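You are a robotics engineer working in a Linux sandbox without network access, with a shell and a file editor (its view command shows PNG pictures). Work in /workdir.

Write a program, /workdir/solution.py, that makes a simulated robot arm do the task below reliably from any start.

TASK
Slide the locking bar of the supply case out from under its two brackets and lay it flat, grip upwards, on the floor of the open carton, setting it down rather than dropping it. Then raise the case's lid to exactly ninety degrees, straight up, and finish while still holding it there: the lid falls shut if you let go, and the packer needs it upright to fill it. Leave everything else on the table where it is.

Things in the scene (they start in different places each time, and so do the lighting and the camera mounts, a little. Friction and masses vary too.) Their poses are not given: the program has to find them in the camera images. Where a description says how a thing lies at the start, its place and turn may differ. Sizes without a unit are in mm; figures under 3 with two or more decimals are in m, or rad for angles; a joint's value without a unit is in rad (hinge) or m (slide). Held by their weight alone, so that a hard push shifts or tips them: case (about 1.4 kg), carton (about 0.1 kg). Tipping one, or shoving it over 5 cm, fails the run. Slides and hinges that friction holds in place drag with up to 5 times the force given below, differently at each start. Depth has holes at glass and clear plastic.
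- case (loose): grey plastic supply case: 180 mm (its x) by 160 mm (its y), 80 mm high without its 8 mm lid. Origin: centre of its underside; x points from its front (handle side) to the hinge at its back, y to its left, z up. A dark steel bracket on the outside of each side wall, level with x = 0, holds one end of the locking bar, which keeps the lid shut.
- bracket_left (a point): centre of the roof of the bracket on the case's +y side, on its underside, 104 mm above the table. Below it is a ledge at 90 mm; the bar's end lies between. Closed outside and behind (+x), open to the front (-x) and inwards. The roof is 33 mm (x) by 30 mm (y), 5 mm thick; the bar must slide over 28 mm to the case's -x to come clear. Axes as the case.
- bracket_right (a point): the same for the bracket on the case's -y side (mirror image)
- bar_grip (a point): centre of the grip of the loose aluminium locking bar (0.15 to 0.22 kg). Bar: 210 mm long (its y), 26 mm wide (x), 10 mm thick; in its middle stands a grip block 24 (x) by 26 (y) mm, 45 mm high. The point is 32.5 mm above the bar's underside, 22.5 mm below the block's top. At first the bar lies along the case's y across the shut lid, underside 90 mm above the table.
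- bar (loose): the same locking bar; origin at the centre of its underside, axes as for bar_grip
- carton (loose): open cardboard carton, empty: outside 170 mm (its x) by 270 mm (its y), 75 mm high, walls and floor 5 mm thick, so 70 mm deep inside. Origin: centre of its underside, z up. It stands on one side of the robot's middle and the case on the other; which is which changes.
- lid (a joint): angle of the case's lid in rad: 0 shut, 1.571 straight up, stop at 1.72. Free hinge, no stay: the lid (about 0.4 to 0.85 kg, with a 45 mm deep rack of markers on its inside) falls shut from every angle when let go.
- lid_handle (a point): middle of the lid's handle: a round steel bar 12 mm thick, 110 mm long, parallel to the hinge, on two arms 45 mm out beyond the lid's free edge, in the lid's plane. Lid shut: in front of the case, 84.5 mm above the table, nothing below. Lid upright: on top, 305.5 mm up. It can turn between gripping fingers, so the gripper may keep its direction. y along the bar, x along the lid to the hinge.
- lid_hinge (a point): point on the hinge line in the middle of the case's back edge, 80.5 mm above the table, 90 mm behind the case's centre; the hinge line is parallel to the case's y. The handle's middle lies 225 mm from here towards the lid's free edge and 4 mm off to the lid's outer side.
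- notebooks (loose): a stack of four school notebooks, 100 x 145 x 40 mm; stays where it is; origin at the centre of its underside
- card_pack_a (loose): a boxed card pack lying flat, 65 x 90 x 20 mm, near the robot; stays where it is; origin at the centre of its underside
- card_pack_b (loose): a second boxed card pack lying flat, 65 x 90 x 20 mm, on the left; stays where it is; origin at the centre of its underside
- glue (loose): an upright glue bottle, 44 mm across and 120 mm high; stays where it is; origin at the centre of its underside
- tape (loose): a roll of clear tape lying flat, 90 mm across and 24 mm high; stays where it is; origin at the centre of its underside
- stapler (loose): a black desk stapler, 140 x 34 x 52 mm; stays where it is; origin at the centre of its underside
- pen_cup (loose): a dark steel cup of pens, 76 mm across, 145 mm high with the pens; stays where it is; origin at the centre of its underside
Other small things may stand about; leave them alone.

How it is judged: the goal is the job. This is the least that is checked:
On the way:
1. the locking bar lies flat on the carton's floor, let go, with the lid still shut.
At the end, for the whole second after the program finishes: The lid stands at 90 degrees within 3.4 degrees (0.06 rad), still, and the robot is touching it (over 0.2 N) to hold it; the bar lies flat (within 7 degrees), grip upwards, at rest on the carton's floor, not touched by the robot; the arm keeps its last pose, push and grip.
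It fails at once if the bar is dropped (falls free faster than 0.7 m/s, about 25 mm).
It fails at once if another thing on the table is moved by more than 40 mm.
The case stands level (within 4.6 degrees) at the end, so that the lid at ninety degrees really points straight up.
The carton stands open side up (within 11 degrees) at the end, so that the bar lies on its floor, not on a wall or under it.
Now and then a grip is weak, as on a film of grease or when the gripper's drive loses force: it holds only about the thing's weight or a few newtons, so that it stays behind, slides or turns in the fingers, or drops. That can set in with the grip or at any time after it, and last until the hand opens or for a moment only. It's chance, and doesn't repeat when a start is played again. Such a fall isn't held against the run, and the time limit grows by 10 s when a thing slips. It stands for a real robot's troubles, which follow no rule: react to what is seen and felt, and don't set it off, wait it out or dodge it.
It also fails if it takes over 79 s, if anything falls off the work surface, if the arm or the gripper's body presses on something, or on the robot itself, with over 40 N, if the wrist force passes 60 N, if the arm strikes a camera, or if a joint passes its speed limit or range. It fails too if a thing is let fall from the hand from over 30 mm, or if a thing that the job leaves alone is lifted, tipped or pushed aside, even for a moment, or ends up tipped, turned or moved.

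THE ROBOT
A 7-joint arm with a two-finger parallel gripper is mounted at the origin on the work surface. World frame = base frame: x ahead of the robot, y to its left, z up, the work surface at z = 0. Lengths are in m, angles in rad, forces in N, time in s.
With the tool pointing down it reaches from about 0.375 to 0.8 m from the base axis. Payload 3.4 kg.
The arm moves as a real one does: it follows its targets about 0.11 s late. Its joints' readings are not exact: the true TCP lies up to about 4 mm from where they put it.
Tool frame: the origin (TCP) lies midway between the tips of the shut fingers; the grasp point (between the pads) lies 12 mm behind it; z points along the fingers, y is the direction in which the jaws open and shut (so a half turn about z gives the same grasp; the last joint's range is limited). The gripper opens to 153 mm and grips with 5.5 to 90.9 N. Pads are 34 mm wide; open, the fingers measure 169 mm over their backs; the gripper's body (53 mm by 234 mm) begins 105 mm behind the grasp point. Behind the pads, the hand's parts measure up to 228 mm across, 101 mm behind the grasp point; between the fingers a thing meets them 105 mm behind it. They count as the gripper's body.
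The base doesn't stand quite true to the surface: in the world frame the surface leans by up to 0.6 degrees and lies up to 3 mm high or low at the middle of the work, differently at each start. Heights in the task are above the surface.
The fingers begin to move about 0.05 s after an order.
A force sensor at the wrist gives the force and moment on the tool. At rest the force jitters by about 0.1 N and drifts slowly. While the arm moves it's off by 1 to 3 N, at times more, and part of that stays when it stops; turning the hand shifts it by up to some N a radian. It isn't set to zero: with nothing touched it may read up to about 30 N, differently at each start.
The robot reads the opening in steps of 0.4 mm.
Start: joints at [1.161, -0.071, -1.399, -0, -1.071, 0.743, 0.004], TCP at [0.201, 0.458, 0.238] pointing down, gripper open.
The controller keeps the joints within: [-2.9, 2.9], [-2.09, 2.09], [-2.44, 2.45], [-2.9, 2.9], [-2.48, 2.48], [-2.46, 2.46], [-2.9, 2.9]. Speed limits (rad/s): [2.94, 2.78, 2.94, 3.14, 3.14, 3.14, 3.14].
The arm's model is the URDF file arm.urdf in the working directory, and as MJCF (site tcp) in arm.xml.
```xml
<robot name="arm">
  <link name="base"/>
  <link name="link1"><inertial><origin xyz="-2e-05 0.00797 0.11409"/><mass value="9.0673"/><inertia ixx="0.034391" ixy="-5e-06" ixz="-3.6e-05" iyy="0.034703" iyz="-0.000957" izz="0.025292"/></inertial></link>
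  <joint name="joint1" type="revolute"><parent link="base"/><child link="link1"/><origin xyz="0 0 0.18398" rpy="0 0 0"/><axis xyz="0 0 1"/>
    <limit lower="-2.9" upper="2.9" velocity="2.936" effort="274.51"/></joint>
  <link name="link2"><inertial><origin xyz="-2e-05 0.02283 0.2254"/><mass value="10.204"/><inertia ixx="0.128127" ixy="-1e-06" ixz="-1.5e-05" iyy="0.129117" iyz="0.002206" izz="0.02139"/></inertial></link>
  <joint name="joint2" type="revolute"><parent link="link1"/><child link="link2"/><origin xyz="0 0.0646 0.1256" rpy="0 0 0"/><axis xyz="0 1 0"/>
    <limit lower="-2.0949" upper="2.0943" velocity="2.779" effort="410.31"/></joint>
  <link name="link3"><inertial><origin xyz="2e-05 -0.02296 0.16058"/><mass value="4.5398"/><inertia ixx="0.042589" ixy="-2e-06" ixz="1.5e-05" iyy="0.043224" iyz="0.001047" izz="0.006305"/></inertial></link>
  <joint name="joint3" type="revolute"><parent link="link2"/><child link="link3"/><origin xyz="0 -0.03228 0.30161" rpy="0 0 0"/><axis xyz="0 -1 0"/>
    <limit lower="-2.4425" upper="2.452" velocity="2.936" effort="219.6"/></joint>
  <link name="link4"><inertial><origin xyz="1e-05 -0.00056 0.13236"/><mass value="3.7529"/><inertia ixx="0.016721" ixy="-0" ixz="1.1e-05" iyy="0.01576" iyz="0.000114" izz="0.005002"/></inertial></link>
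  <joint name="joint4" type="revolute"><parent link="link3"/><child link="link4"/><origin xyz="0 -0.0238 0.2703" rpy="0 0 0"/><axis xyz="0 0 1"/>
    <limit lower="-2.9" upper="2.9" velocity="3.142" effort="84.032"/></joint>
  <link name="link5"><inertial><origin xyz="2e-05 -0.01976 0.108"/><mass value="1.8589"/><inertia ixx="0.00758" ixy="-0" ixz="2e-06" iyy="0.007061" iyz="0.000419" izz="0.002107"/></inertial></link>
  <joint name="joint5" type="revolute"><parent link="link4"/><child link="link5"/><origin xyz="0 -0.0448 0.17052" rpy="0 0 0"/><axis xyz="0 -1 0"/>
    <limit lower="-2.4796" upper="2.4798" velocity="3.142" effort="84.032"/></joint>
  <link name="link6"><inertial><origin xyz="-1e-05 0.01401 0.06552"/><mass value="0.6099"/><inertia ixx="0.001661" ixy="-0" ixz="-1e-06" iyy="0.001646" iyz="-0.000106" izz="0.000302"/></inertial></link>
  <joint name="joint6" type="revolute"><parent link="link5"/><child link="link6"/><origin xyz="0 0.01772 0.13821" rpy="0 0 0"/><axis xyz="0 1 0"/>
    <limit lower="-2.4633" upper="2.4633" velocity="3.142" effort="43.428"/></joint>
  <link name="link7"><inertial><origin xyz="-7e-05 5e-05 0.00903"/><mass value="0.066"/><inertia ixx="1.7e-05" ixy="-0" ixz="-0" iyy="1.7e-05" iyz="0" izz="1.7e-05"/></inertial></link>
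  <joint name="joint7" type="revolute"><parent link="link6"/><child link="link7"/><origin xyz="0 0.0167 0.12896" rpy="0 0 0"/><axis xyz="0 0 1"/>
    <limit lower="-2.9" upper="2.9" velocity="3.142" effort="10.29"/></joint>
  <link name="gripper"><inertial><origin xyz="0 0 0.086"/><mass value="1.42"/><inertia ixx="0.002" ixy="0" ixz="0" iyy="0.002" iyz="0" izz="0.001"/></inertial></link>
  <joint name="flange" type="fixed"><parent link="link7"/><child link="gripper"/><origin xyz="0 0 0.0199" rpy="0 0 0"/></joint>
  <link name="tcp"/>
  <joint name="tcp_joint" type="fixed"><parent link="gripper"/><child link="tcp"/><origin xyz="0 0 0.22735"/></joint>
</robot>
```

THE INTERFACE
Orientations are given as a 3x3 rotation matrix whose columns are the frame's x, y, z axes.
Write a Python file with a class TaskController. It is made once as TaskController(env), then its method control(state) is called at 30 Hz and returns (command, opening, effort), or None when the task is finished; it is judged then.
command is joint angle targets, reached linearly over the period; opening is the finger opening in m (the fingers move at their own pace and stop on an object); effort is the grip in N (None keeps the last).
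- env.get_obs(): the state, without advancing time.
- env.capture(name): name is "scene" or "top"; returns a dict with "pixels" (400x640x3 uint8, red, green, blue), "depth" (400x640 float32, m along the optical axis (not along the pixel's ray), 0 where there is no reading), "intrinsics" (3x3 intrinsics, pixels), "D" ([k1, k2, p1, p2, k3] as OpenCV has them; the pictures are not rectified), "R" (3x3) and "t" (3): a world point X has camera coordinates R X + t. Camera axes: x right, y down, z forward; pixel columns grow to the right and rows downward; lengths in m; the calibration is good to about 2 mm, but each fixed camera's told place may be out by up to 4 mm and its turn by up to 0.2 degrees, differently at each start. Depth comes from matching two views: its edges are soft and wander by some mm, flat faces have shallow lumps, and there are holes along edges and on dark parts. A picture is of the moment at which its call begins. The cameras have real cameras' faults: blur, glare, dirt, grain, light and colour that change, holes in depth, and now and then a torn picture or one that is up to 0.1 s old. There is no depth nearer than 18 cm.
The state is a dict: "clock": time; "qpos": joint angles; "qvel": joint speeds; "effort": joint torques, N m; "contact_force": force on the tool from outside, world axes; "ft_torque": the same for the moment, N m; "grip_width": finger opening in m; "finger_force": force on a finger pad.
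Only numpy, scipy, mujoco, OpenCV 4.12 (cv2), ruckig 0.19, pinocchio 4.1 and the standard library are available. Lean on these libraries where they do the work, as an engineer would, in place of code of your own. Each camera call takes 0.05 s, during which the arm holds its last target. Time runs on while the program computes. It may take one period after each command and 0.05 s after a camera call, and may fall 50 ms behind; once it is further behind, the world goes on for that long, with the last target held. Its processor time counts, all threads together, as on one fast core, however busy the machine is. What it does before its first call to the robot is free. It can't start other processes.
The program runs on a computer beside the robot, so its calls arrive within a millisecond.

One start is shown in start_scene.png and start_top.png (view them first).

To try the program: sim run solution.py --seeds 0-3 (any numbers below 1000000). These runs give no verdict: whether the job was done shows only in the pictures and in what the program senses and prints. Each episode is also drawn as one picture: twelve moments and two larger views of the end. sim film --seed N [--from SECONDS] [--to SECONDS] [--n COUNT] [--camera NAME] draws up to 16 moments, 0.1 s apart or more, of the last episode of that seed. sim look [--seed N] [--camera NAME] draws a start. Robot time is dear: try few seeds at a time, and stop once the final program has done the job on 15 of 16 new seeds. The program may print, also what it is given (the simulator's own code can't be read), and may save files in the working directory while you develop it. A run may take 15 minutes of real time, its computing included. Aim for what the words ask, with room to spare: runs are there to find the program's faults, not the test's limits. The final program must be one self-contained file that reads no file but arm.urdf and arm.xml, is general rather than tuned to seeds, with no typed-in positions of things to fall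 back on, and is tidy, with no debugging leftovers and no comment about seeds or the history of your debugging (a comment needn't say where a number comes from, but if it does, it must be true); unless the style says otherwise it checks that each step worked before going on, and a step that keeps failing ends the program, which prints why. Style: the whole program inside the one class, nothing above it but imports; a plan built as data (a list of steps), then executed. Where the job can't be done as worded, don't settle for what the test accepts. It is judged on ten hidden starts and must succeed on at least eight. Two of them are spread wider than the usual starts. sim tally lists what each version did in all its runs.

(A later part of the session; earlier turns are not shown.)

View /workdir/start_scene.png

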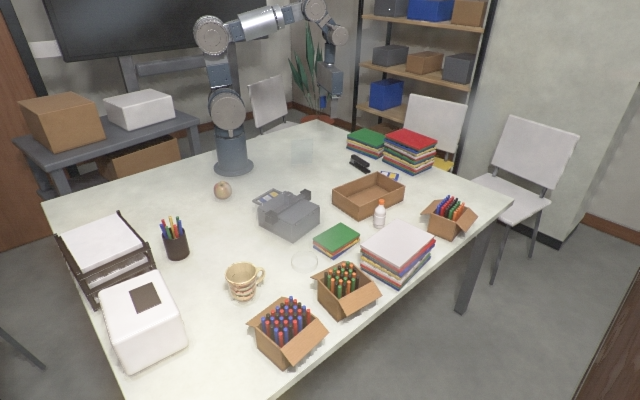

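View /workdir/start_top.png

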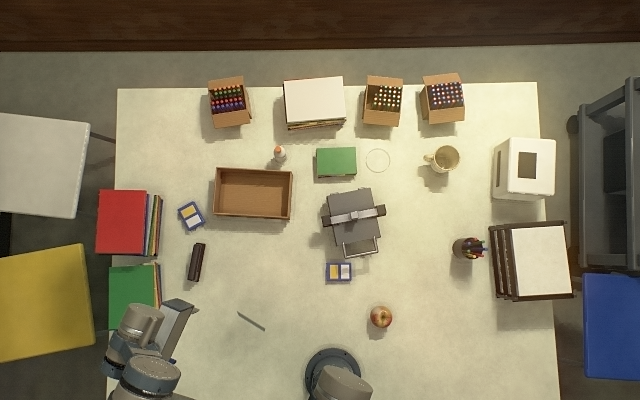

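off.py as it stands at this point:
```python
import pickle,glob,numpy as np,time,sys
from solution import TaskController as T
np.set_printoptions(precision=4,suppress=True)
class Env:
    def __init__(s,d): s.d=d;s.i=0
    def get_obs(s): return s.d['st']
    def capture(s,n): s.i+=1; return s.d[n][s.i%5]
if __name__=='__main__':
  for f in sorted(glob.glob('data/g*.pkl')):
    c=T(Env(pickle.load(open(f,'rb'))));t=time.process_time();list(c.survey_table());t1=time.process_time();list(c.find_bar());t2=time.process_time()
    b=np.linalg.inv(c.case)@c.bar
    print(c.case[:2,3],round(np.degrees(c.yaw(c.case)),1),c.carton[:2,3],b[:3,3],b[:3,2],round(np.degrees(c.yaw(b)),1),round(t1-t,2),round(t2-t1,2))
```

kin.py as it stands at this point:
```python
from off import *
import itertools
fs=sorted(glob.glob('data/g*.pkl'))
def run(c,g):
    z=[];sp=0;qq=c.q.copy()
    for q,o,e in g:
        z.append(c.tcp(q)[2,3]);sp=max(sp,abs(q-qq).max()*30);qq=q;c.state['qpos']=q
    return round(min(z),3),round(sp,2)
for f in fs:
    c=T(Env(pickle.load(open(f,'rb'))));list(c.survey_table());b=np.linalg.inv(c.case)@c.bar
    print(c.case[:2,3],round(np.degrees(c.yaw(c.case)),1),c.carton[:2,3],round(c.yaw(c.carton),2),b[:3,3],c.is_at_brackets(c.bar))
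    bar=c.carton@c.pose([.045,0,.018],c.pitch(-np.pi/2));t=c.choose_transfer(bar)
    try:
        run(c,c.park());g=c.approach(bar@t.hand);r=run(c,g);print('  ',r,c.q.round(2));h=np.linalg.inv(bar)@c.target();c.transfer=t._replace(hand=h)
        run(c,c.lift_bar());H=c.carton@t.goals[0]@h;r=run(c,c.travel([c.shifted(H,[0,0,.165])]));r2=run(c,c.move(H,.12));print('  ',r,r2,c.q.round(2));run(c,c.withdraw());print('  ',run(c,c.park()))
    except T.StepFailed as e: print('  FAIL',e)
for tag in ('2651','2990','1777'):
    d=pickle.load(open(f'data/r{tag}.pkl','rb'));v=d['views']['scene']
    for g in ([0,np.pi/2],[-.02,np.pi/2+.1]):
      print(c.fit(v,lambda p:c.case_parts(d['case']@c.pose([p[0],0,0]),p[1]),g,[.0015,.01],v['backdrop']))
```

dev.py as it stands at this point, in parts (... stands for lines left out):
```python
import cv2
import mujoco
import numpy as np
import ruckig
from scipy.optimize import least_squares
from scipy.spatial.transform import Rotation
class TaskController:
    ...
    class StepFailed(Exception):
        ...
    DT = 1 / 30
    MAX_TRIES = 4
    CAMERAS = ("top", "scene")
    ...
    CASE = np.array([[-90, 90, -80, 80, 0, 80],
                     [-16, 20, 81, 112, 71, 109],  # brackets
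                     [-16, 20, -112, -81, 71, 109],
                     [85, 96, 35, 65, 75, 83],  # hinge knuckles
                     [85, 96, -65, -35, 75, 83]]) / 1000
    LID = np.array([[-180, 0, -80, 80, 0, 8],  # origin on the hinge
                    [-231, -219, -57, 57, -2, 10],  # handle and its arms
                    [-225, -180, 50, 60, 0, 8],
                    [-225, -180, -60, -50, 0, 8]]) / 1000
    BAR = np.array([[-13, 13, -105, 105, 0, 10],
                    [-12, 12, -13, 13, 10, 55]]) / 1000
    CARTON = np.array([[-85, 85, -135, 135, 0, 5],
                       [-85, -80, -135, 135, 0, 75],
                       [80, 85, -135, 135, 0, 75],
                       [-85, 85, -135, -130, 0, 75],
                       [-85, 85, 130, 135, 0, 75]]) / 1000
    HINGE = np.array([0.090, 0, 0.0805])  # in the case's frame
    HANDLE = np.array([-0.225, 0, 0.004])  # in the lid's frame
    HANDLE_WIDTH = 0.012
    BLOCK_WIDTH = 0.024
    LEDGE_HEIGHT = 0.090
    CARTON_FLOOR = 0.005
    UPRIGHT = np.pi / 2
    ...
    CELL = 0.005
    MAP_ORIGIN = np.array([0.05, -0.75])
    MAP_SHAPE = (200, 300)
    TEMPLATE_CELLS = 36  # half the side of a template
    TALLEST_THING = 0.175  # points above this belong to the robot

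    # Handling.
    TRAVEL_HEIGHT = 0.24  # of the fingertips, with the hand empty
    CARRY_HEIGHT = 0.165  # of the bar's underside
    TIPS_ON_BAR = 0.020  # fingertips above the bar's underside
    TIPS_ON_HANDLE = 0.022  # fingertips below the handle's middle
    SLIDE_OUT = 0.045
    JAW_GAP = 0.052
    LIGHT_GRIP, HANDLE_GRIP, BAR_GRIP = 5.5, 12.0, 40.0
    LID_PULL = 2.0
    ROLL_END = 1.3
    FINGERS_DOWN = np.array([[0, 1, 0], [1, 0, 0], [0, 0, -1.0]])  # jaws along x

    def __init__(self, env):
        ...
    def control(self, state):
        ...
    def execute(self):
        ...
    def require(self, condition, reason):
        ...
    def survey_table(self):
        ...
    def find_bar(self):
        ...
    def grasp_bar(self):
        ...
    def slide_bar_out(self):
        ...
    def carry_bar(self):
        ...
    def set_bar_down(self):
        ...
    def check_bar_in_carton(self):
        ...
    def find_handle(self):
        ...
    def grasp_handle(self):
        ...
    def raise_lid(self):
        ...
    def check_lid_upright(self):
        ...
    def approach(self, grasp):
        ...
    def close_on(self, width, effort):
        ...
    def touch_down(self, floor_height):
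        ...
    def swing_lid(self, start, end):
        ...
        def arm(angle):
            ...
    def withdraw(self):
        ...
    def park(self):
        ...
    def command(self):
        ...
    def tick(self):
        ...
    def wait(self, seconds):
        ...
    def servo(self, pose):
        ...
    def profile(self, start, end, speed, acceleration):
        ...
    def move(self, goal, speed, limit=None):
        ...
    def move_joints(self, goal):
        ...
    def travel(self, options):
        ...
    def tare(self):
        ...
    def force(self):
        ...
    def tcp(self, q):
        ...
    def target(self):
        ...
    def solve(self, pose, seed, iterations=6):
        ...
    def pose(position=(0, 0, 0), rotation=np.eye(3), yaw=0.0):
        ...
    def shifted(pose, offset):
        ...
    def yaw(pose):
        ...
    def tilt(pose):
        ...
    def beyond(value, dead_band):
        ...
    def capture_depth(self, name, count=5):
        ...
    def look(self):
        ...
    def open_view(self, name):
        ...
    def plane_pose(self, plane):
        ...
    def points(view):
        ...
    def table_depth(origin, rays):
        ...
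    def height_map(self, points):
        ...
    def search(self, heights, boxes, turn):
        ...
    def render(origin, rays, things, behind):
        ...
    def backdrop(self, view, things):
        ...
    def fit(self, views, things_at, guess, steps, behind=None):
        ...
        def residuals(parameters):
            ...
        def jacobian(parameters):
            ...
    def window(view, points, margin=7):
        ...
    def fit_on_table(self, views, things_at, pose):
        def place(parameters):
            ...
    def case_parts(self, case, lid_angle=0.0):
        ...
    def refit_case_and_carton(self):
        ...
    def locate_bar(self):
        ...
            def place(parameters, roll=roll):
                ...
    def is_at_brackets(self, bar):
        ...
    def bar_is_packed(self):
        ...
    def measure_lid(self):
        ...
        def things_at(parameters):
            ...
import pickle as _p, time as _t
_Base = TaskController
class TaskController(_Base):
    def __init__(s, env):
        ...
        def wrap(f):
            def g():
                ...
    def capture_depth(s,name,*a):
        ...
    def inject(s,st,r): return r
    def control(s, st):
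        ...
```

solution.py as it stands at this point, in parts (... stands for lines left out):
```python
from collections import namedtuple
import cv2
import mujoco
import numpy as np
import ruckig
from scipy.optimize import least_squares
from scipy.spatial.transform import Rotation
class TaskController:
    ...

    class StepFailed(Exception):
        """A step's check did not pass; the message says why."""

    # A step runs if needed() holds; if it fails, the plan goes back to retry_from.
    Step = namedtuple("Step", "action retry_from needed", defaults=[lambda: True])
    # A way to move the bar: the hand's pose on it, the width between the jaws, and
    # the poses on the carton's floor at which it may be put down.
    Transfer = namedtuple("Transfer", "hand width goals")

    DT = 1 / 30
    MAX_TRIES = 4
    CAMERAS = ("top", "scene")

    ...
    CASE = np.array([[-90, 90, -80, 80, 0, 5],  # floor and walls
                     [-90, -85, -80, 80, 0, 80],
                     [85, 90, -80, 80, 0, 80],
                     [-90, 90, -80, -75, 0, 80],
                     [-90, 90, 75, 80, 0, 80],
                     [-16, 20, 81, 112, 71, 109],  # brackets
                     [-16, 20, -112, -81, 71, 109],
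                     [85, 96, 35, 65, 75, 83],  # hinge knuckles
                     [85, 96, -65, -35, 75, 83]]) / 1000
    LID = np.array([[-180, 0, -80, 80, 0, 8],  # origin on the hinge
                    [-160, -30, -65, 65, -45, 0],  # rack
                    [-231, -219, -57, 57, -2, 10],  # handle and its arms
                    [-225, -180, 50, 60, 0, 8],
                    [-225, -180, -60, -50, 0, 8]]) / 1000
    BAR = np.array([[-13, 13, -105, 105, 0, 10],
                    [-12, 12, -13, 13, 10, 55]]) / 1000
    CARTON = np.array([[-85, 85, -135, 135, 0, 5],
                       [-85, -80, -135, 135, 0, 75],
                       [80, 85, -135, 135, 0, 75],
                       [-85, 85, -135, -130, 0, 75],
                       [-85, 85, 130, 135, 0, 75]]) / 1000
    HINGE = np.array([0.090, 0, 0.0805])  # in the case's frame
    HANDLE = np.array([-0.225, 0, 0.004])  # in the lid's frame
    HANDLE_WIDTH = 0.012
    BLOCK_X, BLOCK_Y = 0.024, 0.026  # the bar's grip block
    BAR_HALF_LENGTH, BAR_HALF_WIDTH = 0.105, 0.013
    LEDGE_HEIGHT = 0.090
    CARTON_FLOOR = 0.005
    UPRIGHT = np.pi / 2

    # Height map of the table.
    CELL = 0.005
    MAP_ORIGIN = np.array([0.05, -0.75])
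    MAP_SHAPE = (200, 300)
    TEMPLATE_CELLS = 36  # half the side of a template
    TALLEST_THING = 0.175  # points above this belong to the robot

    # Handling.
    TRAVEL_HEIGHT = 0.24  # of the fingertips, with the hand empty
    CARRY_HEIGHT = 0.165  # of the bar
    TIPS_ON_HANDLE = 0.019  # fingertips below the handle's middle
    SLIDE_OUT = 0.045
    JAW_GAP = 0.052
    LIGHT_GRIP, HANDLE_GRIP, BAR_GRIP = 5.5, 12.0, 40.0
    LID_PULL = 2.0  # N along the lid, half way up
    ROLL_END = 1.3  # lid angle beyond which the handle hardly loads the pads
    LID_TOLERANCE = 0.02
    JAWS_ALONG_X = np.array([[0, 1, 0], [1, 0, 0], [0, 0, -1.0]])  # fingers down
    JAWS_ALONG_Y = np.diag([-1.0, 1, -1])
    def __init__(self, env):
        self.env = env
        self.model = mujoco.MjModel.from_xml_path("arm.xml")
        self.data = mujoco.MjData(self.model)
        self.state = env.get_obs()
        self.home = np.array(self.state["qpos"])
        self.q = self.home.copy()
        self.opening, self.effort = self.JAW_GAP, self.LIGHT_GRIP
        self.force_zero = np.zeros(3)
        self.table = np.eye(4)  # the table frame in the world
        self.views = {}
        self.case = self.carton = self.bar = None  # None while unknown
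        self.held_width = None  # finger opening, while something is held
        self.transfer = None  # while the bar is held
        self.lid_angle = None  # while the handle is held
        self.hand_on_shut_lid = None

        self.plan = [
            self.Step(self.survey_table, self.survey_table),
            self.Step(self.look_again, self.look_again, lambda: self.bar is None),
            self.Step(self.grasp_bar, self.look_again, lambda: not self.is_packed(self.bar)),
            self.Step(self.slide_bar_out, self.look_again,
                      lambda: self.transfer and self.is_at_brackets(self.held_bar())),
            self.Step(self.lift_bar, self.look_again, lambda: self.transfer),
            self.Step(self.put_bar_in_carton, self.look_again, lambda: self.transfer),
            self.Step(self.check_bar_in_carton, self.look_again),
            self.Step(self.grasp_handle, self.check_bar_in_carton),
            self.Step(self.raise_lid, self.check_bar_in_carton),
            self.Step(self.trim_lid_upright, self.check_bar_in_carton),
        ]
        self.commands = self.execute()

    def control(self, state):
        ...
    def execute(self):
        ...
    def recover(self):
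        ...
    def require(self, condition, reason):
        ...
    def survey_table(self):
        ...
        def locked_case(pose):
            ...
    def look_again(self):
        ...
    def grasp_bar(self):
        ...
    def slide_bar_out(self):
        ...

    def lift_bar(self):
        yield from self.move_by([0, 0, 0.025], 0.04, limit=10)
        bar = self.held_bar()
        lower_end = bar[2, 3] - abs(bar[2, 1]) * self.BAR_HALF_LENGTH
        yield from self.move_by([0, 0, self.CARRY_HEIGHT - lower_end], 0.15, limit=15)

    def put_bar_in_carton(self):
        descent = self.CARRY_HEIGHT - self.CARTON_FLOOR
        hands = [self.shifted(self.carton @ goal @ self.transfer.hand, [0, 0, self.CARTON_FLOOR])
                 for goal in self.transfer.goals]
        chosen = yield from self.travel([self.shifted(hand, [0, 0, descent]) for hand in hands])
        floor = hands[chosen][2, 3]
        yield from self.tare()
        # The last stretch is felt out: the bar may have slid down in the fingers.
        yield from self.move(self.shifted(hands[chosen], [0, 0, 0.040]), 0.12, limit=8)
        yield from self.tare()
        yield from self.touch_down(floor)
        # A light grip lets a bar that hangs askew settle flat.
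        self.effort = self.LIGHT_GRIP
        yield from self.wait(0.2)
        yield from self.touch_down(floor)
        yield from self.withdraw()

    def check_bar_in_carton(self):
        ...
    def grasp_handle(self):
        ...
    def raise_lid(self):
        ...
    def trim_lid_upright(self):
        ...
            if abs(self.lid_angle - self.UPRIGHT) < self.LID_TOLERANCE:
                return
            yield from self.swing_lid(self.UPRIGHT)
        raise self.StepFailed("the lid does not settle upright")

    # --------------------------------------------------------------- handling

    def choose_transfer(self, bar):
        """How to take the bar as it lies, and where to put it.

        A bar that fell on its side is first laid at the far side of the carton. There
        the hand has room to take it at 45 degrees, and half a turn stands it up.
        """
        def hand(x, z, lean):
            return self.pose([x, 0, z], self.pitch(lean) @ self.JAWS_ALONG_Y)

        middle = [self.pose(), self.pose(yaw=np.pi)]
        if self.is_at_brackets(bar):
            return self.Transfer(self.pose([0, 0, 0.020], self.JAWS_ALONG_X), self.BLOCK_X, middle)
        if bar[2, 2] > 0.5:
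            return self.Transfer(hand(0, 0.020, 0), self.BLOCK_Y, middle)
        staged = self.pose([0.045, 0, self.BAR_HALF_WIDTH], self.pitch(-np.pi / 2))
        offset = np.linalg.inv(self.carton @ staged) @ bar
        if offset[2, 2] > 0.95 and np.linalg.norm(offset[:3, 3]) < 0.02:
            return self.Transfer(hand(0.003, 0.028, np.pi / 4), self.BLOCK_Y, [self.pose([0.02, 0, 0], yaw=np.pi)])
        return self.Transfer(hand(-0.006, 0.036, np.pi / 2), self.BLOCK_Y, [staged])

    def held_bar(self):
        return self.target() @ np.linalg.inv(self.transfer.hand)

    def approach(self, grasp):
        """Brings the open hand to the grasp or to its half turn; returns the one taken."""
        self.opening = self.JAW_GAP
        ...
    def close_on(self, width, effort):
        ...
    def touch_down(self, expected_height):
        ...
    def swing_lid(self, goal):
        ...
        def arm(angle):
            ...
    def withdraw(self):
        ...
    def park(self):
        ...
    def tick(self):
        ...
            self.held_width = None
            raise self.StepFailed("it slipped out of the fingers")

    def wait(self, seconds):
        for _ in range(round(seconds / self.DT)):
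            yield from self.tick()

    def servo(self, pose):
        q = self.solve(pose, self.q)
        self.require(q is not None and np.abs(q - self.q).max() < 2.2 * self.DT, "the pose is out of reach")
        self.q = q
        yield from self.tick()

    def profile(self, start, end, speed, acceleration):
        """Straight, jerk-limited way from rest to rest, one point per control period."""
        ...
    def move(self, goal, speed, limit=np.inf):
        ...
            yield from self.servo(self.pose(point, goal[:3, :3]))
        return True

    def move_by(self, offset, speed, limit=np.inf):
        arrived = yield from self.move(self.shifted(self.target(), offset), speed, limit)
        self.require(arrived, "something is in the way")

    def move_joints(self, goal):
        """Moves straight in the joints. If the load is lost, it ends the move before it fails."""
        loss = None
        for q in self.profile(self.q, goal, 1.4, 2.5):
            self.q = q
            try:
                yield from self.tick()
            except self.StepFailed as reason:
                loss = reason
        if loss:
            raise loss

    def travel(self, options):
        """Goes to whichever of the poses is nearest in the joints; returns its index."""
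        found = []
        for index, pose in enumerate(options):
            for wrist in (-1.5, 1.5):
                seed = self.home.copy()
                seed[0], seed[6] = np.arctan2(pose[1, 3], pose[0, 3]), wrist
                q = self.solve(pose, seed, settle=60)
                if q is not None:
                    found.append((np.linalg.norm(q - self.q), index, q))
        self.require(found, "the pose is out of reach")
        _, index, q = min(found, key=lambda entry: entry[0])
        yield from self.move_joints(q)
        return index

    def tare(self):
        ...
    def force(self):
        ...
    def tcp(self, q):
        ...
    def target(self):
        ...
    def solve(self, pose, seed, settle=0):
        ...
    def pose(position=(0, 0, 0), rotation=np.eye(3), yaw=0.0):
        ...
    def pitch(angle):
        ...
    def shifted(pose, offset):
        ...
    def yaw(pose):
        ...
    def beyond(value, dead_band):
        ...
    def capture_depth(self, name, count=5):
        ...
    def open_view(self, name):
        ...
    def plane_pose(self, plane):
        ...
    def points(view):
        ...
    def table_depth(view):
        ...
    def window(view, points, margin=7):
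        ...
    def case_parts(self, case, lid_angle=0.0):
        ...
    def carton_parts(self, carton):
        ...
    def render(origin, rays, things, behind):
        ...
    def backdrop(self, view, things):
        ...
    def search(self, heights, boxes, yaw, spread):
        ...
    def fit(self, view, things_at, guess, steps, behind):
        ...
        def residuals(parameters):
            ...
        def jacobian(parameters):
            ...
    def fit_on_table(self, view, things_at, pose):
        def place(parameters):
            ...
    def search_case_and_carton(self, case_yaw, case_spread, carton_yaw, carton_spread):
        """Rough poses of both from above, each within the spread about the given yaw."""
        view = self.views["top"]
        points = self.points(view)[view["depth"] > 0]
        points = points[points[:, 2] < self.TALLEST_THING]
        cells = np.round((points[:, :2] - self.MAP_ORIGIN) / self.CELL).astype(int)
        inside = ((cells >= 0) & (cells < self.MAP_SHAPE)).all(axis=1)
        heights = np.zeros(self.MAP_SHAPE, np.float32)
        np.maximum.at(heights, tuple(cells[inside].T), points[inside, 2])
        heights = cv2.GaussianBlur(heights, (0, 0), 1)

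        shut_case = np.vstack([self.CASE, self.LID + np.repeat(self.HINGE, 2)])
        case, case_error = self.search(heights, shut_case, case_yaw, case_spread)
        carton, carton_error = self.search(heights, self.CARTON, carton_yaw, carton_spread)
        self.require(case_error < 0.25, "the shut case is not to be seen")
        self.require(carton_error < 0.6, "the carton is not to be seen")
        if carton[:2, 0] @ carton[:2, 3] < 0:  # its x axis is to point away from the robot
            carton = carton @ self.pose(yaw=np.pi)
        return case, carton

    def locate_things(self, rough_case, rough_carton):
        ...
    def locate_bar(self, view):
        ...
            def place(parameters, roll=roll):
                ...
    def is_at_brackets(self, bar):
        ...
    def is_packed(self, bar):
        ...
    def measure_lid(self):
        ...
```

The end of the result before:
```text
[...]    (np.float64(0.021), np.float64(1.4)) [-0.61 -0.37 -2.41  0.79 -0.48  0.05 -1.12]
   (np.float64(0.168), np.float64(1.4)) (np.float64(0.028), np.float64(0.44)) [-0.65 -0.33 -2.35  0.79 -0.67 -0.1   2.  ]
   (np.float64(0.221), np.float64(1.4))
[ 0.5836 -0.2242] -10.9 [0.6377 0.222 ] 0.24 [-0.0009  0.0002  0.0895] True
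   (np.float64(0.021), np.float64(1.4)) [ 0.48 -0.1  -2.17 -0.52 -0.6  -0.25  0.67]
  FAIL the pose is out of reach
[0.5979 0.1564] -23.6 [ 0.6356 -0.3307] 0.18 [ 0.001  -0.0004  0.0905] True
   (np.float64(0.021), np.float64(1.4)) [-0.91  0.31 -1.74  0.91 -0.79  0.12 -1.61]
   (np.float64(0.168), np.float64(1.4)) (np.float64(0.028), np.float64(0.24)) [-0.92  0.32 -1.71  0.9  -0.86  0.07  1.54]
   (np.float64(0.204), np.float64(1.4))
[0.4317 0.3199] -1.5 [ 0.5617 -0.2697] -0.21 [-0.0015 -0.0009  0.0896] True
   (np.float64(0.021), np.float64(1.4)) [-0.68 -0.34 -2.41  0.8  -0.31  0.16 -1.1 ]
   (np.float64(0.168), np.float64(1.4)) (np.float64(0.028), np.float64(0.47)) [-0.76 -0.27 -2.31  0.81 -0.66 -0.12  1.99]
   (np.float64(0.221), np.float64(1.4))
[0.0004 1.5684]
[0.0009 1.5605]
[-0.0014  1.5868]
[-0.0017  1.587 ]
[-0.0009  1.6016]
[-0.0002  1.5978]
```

```bash
cd /workdir; cat > kin2.py <<'E'
from off import *
c=T(Env(pickle.load(open(sorted(glob.glob('data/g*.pkl'))[0],'rb'))))
np.set_printoptions(precision=2)
for x,y,yaw in((.635,-.2,-.25),(.512,.146,.18),(.638,.222,.24),(.495,-.247,-.1),(.577,-.19,-.07),(.56,-.27,-.2),(.58,.2,.33),(.63,.33,0)):
  for flip in(0,np.pi):
    car=c.pose([x,y,.005],yaw=yaw+flip);h=c.pose([.003,0,.028],c.pitch(np.pi/4)@c.JAWS_ALONG_Y)
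    out=[]
    for P in(car@c.pose([.045,0,.013],c.pitch(-np.pi/2))@h,car@c.pose([.02,0,0],yaw=np.pi)@h):
        P=c.shifted(P,[0,0,.16]);r=[]
        for w in(-1.5,1.5):
            s=c.home.copy();s[0]=np.arctan2(y,x);s[6]=w;q=c.solve(P,s,60)
            if q is not None:
                r.append(q)
        if r:
            q=r[0]
            for i in range(16):
                q=c.solve(c.shifted(P,[0,0,-.01*(i+1)]),q) if q is not None else None
            out.append((len(r),q))
        else: out.append(None)
    print(round(np.hypot(x,y),2),flip>0,out)
E
python3 kin2.py
```

```text
0.67 False [(2, array([-0.4 , -0.11, -2.14,  0.32, -0.71, -0.36, -0.41])), None]
0.67 True [None, None]
0.53 False [(2, None), None]
0.53 True [None, (2, array([ 0.24,  1.04, -0.65,  0.06, -0.81,  1.42,  0.08]))]
0.68 False [(2, array([ 0.5 , -0.08, -2.15, -0.55, -0.67, -0.32,  0.71])), None]
0.68 True [None, None]
0.55 False [(2, array([-1.01, -0.38, -2.41,  0.91, -0.95, -0.17, -1.47])), (1, array([-1.  , -0.42, -2.41,  0.87, -0.94, -0.13,  1.73]))]
0.55 True [(1, array([-0.31,  1.3 , -0.23, -0.22, -1.16,  1.21,  2.83])), (2, array([-0.33,  1.07, -0.62, -0.2 , -0.76,  1.45, -0.28]))]
0.61 False [(2, array([-0.65, -0.32, -2.37,  0.83, -0.65, -0.09, -1.18])), (1, array([-0.65, -0.35, -2.35,  0.78, -0.67, -0.09,  2.01]))]
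0.61 True [None, (2, array([-0.23,  1.31, -0.31, -0.15, -0.48,  1.82, -0.22]))]
0.62 False [(2, array([-0.78, -0.26, -2.32,  0.84, -0.65, -0.11, -1.19])), (1, array([-0.77, -0.28, -2.3 ,  0.79, -0.68, -0.11,  2.01]))]
0.62 True [None, None]
0.61 False [(2, array([ 0.35, -0.3 , -2.3 , -0.04, -0.74, -0.39,  0.05])), None]
0.61 True [None, (2, array([ 0.33,  1.36, -0.26,  0.  , -0.35,  1.96,  0.  ]))]
0.71 False [(2, array([ 0.87,  0.21, -1.91, -0.97, -0.79, -0.08,  1.53])), (2, array([ 0.87,  0.18, -1.9 , -0.94, -0.8 , -0.07, -1.65]))]
0.71 True [None, None]
```

```bash
cd /workdir; python3 - <<'E'
s=open('solution.py').read()
def rep(a,b):
    global s
    assert s.count(a)==1,a
    s=s.replace(a,b)
a=s.index('    def choose_transfer');b=s.index('    def held_bar')
s=s[:a]+'''    def choose_transfer(self, bar):
        """How to take the bar as it lies, and where to put it.

        The carton leaves no room to stand up a bar that fell on its side. That is
        done on the shut lid, with the hand leaning over towards the table's middle.
        """
        floor = [self.carton @ self.pose([0, 0, self.CARTON_FLOOR], yaw=turn) for turn in (0, np.pi)]
        if self.is_at_brackets(bar):
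            return self.Transfer(self.pose([0, 0, self.TIPS_ON_BAR], self.JAWS_ALONG_X), self.BLOCK_X, floor)
        if bar[2, 2] > 0.5:
            return self.Transfer(self.pose([0, 0, self.TIPS_ON_BAR], self.JAWS_ALONG_Y), self.BLOCK_Y, floor)
        inwards = -np.sign(self.case[1, 3]) * np.pi / 2
        height = self.LID_TOP + self.BAR_HALF_WIDTH * np.sin(self.STANDING_TILT)
        lid = [self.case @ self.pose([0, 0, height], self.pitch(-self.STANDING_TILT), inwards + turn)
               for turn in (-0.5, 0, 0.5)]
        hand = self.pose(self.TIPS_ON_FALLEN_BAR, self.pitch(np.pi / 2) @ self.JAWS_ALONG_Y)
        return self.Transfer(hand, self.BLOCK_Y, lid)

'''+s[b:]
rep('''        descent = self.CARRY_HEIGHT - self.CARTON_FLOOR
        hands = [self.shifted(self.carton @ goal @ self.transfer.hand, [0, 0, self.CARTON_FLOOR])
                 for goal in self.transfer.goals]
        chosen = yield from self.travel([self.shifted(hand, [0, 0, descent]) for hand in hands])
''','''        hands = [goal @ self.transfer.hand for goal in self.transfer.goals]
        chosen = yield from self.travel([self.shifted(hand, [0, 0, self.CARRY_HEIGHT]) for hand in hands])
''')
s=s.replace('put_bar_in_carton','put_bar_down')
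rep("    # the poses on the carton's floor at which it may be put down.","    # the poses at which it may be put down.")
rep("    LEDGE_HEIGHT = 0.090\n","    LID_TOP = 0.088\n    LEDGE_HEIGHT = 0.090\n")
rep("    TIPS_ON_HANDLE =","""    TIPS_ON_BAR = 0.020  # fingertips above the bar's underside
    TIPS_ON_FALLEN_BAR = (-0.006, 0, 0.036)  # in the bar's frame
    STANDING_TILT = 0.35  # from this tilt a bar let go on its edge rocks onto its underside
    TIPS_ON_HANDLE =""")
rep('''        if carton[:2, 0] @ carton[:2, 3] < 0:  # its x axis is to point away from the robot
            carton = carton @ self.pose(yaw=np.pi)
''','')
open('solution.py','w').write(s)
E
cat > kin.py <<'E'
from off import *
fs=sorted(glob.glob('data/g*.pkl'))
C=np.array([[x,y,z,1] for x in(-.013,.013) for y in(-.105,.105) for z in(0,.01)])
def run(c,g):
    z=[];sp=0;qq=c.q.copy()
    for q,o,e in g:
        z.append((C@c.held_bar().T)[:,2].min() if c.transfer else c.tcp(q)[2,3]);sp=max(sp,abs(q-qq).max()*30);qq=q;c.state['qpos']=q
    return [float(round(min(z or [9]),3)),round(len(z)/30,1)]
rng=np.random.default_rng(0)
for f in fs:
    c=T(Env(pickle.load(open(f,'rb'))));list(c.survey_table())
    bar=c.pose([.55,rng.uniform(-.3,.3),.013],c.pitch(-np.pi/2),rng.uniform(-3,3));t=c.choose_transfer(bar)
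    try:
        run(c,c.park());g=c.approach(bar@t.hand);r=run(c,g);h=np.linalg.inv(bar)@c.target();c.transfer=t._replace(hand=h)
        run(c,c.lift_bar());r=run(c,c.travel([c.shifted(g@h,[0,0,.165]) for g in t.goals]));r2=run(c,c.move_by([0,0,-.165],.12));print(c.case[:2,3].round(2),round(c.yaw(c.case),2),r,r2,c.q.round(2),end=' ');run(c,c.withdraw());print('  ',run(c,c.park()))
    except T.StepFailed as e: print('  FAIL',e)
# reach of the plain job over a wide range
bad=0;mn=9;Q=[]
for i in range(300):
    s=rng.choice([-1,1]);c.case=c.pose([rng.uniform(.42,.68),s*rng.uniform(.1,.38),0],yaw=rng.uniform(-.8,.8));c.carton=c.pose([rng.uniform(.45,.68),-s*rng.uniform(.12,.38),0],yaw=rng.uniform(-.6,.6))
    c.q=c.home.copy();c.transfer=None
    try:
        bar=c.case@c.pose([0,0,.09]);t=c.choose_transfer(bar);run(c,c.approach(bar@t.hand));h=np.linalg.inv(bar)@c.target();c.transfer=t._replace(hand=h)
        run(c,c.slide_bar_out());run(c,c.lift_bar());r=run(c,c.travel([c.shifted(g@h,[0,0,.165]) for g in t.goals]));mn=min(mn,r[0]);run(c,c.move_by([0,0,-.165],.12));run(c,c.withdraw());run(c,c.park())
        run(c,c.approach(c.case@c.pose([-.135,0,.065],c.JAWS_ALONG_X)));Q.append(c.q);c.lid_angle=0;run(c,c.swing_lid(np.pi/2));Q.append(c.q)
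    except T.StepFailed as e: print(c.case[:2,3],c.yaw(c.case),c.carton[:2,3],c.lid_angle,e,c.q)
    c.lid_angle=None
print(mn,np.min(Q,0),np.max(Q,0))
E
OPENBLAS_NUM_THREADS=1 python3 kin.py
```

```text
[0.49 0.27] -0.43 [0.099, 1.5] [0.088, 1.8] [-0.34  0.4  -1.73  1.06 -1.05  0.67 -2.24]    [0.158, 1.9]
[0.58 0.18] 0.05 [0.084, 1.6] [0.088, 1.8] [-0.43  0.63 -1.43  1.04 -0.97  0.82 -2.21]    [0.174, 2.0]
[0.58 0.26] -0.17 [0.093, 2.8] [0.088, 1.8] [-0.22  0.82 -1.15  1.01 -0.88  1.02 -2.17]    [0.193, 1.8]
[ 0.46 -0.3 ] 0.31 [0.106, 1.5] [0.088, 1.8] [ 0.25  0.42 -1.75 -1.03 -1.05  0.66 -0.86]    [0.166, 1.8]
[0.61 0.16] -0.53 [0.083, 2.5] [0.088, 1.8] [-0.45  0.66 -1.38  1.06 -0.96  0.8  -2.16]    [0.175, 2.0]
[ 0.59 -0.23] 0.26 [0.088, 2.0] [0.088, 1.8] [ 0.27  0.8  -1.2  -1.01 -0.9   0.95  2.17]    [0.191, 1.9]
[ 0.56 -0.28] -0.39 [0.087, 2.1] [0.088, 1.8] [ 0.17  0.81 -1.19 -0.98 -0.89  1.    2.2 ]    [0.193, 1.8]
[0.52 0.18] 0.03 [0.086, 1.5] [0.088, 1.8] [-0.47  0.49 -1.62  1.01 -1.02  0.76 -2.25]    [0.169, 2.0]
[ 0.58 -0.22] -0.19 [0.097, 1.6] [0.088, 1.8] [ 0.3   0.74 -1.29 -1.02 -0.93  0.89 -0.96]    [0.181, 1.9]
[0.6  0.16] -0.41 [0.105, 1.5] [0.088, 1.8] [-0.43  0.73 -1.28  1.02 -0.93  0.92  0.97]    [0.178, 2.0]
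[0.43 0.32] -0.03 [0.093, 1.4] [0.088, 1.8] [-0.13  0.56 -1.51  0.94 -1.    0.88 -2.28]    [0.177, 1.8]
[ 0.6365 -0.3204] -0.4170088912112766 [0.6516 0.1352] 1.5546512848515417 the pose is out of reach [-0.456   1.1291  0.012  -0.0033 -0.1309  1.8907  1.5304]
[0.6751 0.368 ] -0.5619775804280034 [ 0.6737 -0.3514] 1.4487346000775763 the pose is out of reach [ 0.4357  1.1401  0.017  -0.0046 -0.1167  1.9022 -0.5751]
[0.6497 0.321 ] 0.09093678408638439 [ 0.5012 -0.265 ] 1.5174590942931294 the pose is out of reach [ 0.4288  1.1207  0.007  -0.0046 -0.1837  1.8446 -1.2349]
[ 0.6574 -0.3304] -0.5134996998672108 [0.6221 0.1425] 1.4487346000775763 the pose is out of reach [-0.4646  1.0928 -0.0136 -0.0033 -0.2588  1.7734 -1.5233]
[0.6799 0.3173] 0.5290103060348146 [ 0.5097 -0.1596] 1.3887499999999995 the pose is out of reach [ 0.4484  1.1088 -0.004  -0.0046 -0.2381  1.7912  1.4881]
[ 0.6547 -0.3253] -0.28324427055983414 [0.6599 0.1599] 1.47755991056093 the pose is out of reach [-0.4406  1.1089  0.0006 -0.0033 -0.2144  1.816   1.412 ]
[ 0.6206 -0.3795] -0.6739684724349071 [0.6127 0.3548] 1.4948529173871434 the pose is out of reach [-0.5558  1.1204  0.0091 -0.0029 -0.175   1.8522 -1.4539]
[0.6602 0.2905] 0.1677758956427985 [ 0.5537 -0.2349] 1.5241055977062359 the pose is out of reach [ 0.3955  1.1313  0.0129 -0.0046 -0.1416  1.8818 -1.3451]
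[0.6699 0.3367] 0.5067382234116886 [ 0.5589 -0.3112] 1.3887499999999995 the pose is out of reach [ 0.4742  1.1048 -0.0076 -0.0046 -0.2484  1.7814  1.5363]
[0.6688 0.3262] 0.3895176983066657 [ 0.5182 -0.1987] 1.4187499999999997 the pose is out of reach [ 0.4552  1.1216  0.0067 -0.0046 -0.1958  1.8315 -1.5071]
[ 0.6733 -0.311 ] -0.6158191134896676 [0.6662 0.3389] 1.4287499999999997 the pose is out of reach [-0.4412  1.097  -0.0101 -0.0033 -0.2528  1.7787 -1.3976]
0.165 [-0.953  -0.6369 -2.1898 -0.0046 -1.1064  0.4657 -1.8325] [ 0.913   1.1418  0.0151 -0.0012 -0.0199  1.9811  1.5659]
```

```bash
cd /workdir; python3 - <<'E'
s=open('solution.py').read()
a=s.index('    def move_joints');b=s.index('    def travel')
s=s[:a]+'''    def move_joints(self, goal):
        """Moves straight in the joints, except that the hand is kept from sagging.

        If the load is lost on the way, the move is ended smoothly before the step fails.
        """
        start, loss = self.q, None
        heights = [self.tcp(q)[2, 3] for q in (start, goal)]
        for q in self.profile(start, goal, 1.4, 2.5):
            pose = self.tcp(q)
            pose[2, 3] = np.interp(np.linalg.norm(q - start), [0, np.linalg.norm(goal - start)], heights)
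            try:
                yield from self.servo(pose, q)
            except self.StepFailed as reason:
                if self.held_width or loss or not self.transfer:
                    raise
                loss = reason
        if loss:
            raise loss

'''+s[b:]
s=s.replace('''    def servo(self, pose):
        q = self.solve(pose, self.q)
        self.require(q is not None and np.abs(q - self.q).max() < 2.2 * self.DT''','''    def servo(self, pose, seed=None):
        q = self.solve(pose, self.q if seed is None else seed)
        self.require(q is not None and np.abs(q - self.q).max() < 2.4 * self.DT''')
open('solution.py','w').write(s)
k=open('kin.py').read().replace("round(len(z)/30,1)]","round(len(z)/30,1),float(round(sp,2))]").replace('range(300)','range(100)').replace('.42,.68','.42,.62').replace('for f in fs:','for f in fs*2:')
open('kin.py','w').write(k)
E
OPENBLAS_NUM_THREADS=1 python3 kin.py
```

```text
[0.49 0.27] -0.43 [0.152, 1.5, 1.47] [0.088, 1.8, 0.21] [-0.34  0.4  -1.73  1.06 -1.05  0.67 -2.24]    [0.227, 1.9, 1.42]
[0.58 0.18] 0.05 [0.151, 1.6, 1.45] [0.088, 1.8, 0.19] [-0.43  0.63 -1.43  1.04 -0.97  0.82 -2.21]    [0.237, 2.0, 1.42]
[0.58 0.26] -0.17 [0.152, 2.8, 1.49] [0.088, 1.8, 0.18] [-0.22  0.82 -1.15  1.01 -0.88  1.02 -2.17]    [0.24, 1.8, 1.41]
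[ 0.46 -0.3 ] 0.31 [0.152, 1.5, 1.46] [0.088, 1.8, 0.21] [ 0.25  0.42 -1.75 -1.03 -1.05  0.66 -0.86]    [0.238, 1.8, 1.42]
[0.61 0.16] -0.53 [0.152, 2.5, 1.51] [0.088, 1.8, 0.19] [-0.45  0.66 -1.38  1.06 -0.96  0.8  -2.16]    [0.234, 2.0, 1.41]
[ 0.59 -0.23] 0.26 [0.152, 2.0, 1.49] [0.088, 1.8, 0.18] [ 0.27  0.8  -1.2  -1.01 -0.9   0.95  2.17]    [0.24, 1.9, 1.41]
[ 0.56 -0.28] -0.39 [0.152, 2.1, 1.5] [0.088, 1.8, 0.17] [ 0.17  0.81 -1.19 -0.98 -0.89  1.    2.2 ]    [0.24, 1.8, 1.41]
[0.52 0.18] 0.03 [0.152, 1.5, 1.44] [0.088, 1.8, 0.21] [-0.47  0.49 -1.62  1.01 -1.02  0.76 -2.25]    [0.239, 2.0, 1.42]
[ 0.58 -0.22] -0.19 [0.152, 1.6, 1.56] [0.088, 1.8, 0.18] [ 0.3   0.74 -1.29 -1.02 -0.93  0.89 -0.96]    [0.233, 1.9, 1.41]
[0.6  0.16] -0.41 [0.152, 1.5, 1.46] [0.088, 1.8, 0.18] [-0.43  0.73 -1.28  1.02 -0.93  0.92  0.97]    [0.233, 2.0, 1.41]
[0.43 0.32] -0.03 [0.152, 1.4, 1.48] [0.088, 1.8, 0.2] [-0.13  0.56 -1.51  0.94 -1.    0.88 -2.28]    [0.24, 1.8, 1.42]
[0.49 0.27] -0.43 [0.152, 2.1, 1.55] [0.088, 1.8, 0.21] [-0.34  0.4  -1.73  1.06 -1.05  0.67  0.9 ]    [0.227, 1.9, 1.42]
[0.58 0.18] 0.05 [0.152, 1.5, 1.46] [0.088, 1.8, 0.19] [-0.43  0.63 -1.43  1.04 -0.97  0.82  0.93]    [0.237, 2.0, 1.42]
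[0.58 0.26] -0.17 [0.152, 2.6, 1.5] [0.088, 1.8, 0.18] [-0.22  0.82 -1.15  1.01 -0.88  1.02 -2.17]    [0.24, 1.8, 1.41]
[ 0.46 -0.3 ] 0.31 [0.152, 1.5, 1.46] [0.088, 1.8, 0.21] [ 0.25  0.42 -1.75 -1.03 -1.05  0.66 -0.86]    [0.238, 1.8, 1.42]
[0.61 0.16] -0.53 [0.152, 1.5, 1.46] [0.088, 1.8, 0.19] [-0.45  0.66 -1.38  1.06 -0.96  0.8   0.98]    [0.234, 2.0, 1.41]
[ 0.59 -0.23] 0.26 [0.152, 1.5, 1.46] [0.088, 1.8, 0.18] [ 0.27  0.8  -1.2  -1.01 -0.9   0.95  2.17]    [0.24, 1.9, 1.41]
[ 0.56 -0.28] -0.39 [0.152, 2.4, 1.52] [0.088, 1.8, 0.22] [ 0.3   0.41 -1.79 -1.17 -1.03  0.48 -0.91]    [0.24, 1.9, 1.41]
[0.52 0.18] 0.03 [0.152, 2.7, 1.52] [0.088, 1.8, 0.21] [-0.47  0.49 -1.62  1.01 -1.02  0.76 -2.25]    [0.239, 2.0, 1.42]
[ 0.58 -0.22] -0.19 [0.152, 2.5, 1.5] [0.088, 1.8, 0.18] [ 0.3   0.74 -1.29 -1.02 -0.93  0.89 -0.96]    [0.233, 1.9, 1.41]
[0.6  0.16] -0.41 [0.152, 1.5, 1.46] [0.088, 1.8, 0.18] [-0.43  0.73 -1.28  1.02 -0.93  0.92  0.97]    [0.233, 2.0, 1.41]
[0.43 0.32] -0.03 [0.152, 1.4, 1.48] [0.088, 1.8, 0.2] [-0.13  0.56 -1.51  0.94 -1.    0.88  0.86]    [0.24, 1.8, 1.42]
0.165 [-0.9093 -0.6837 -2.216  -0.0046 -1.1204  0.4659 -1.5492] [ 0.8862  1.1053 -0.0055 -0.0014 -0.2261  1.8053  1.5741]
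```

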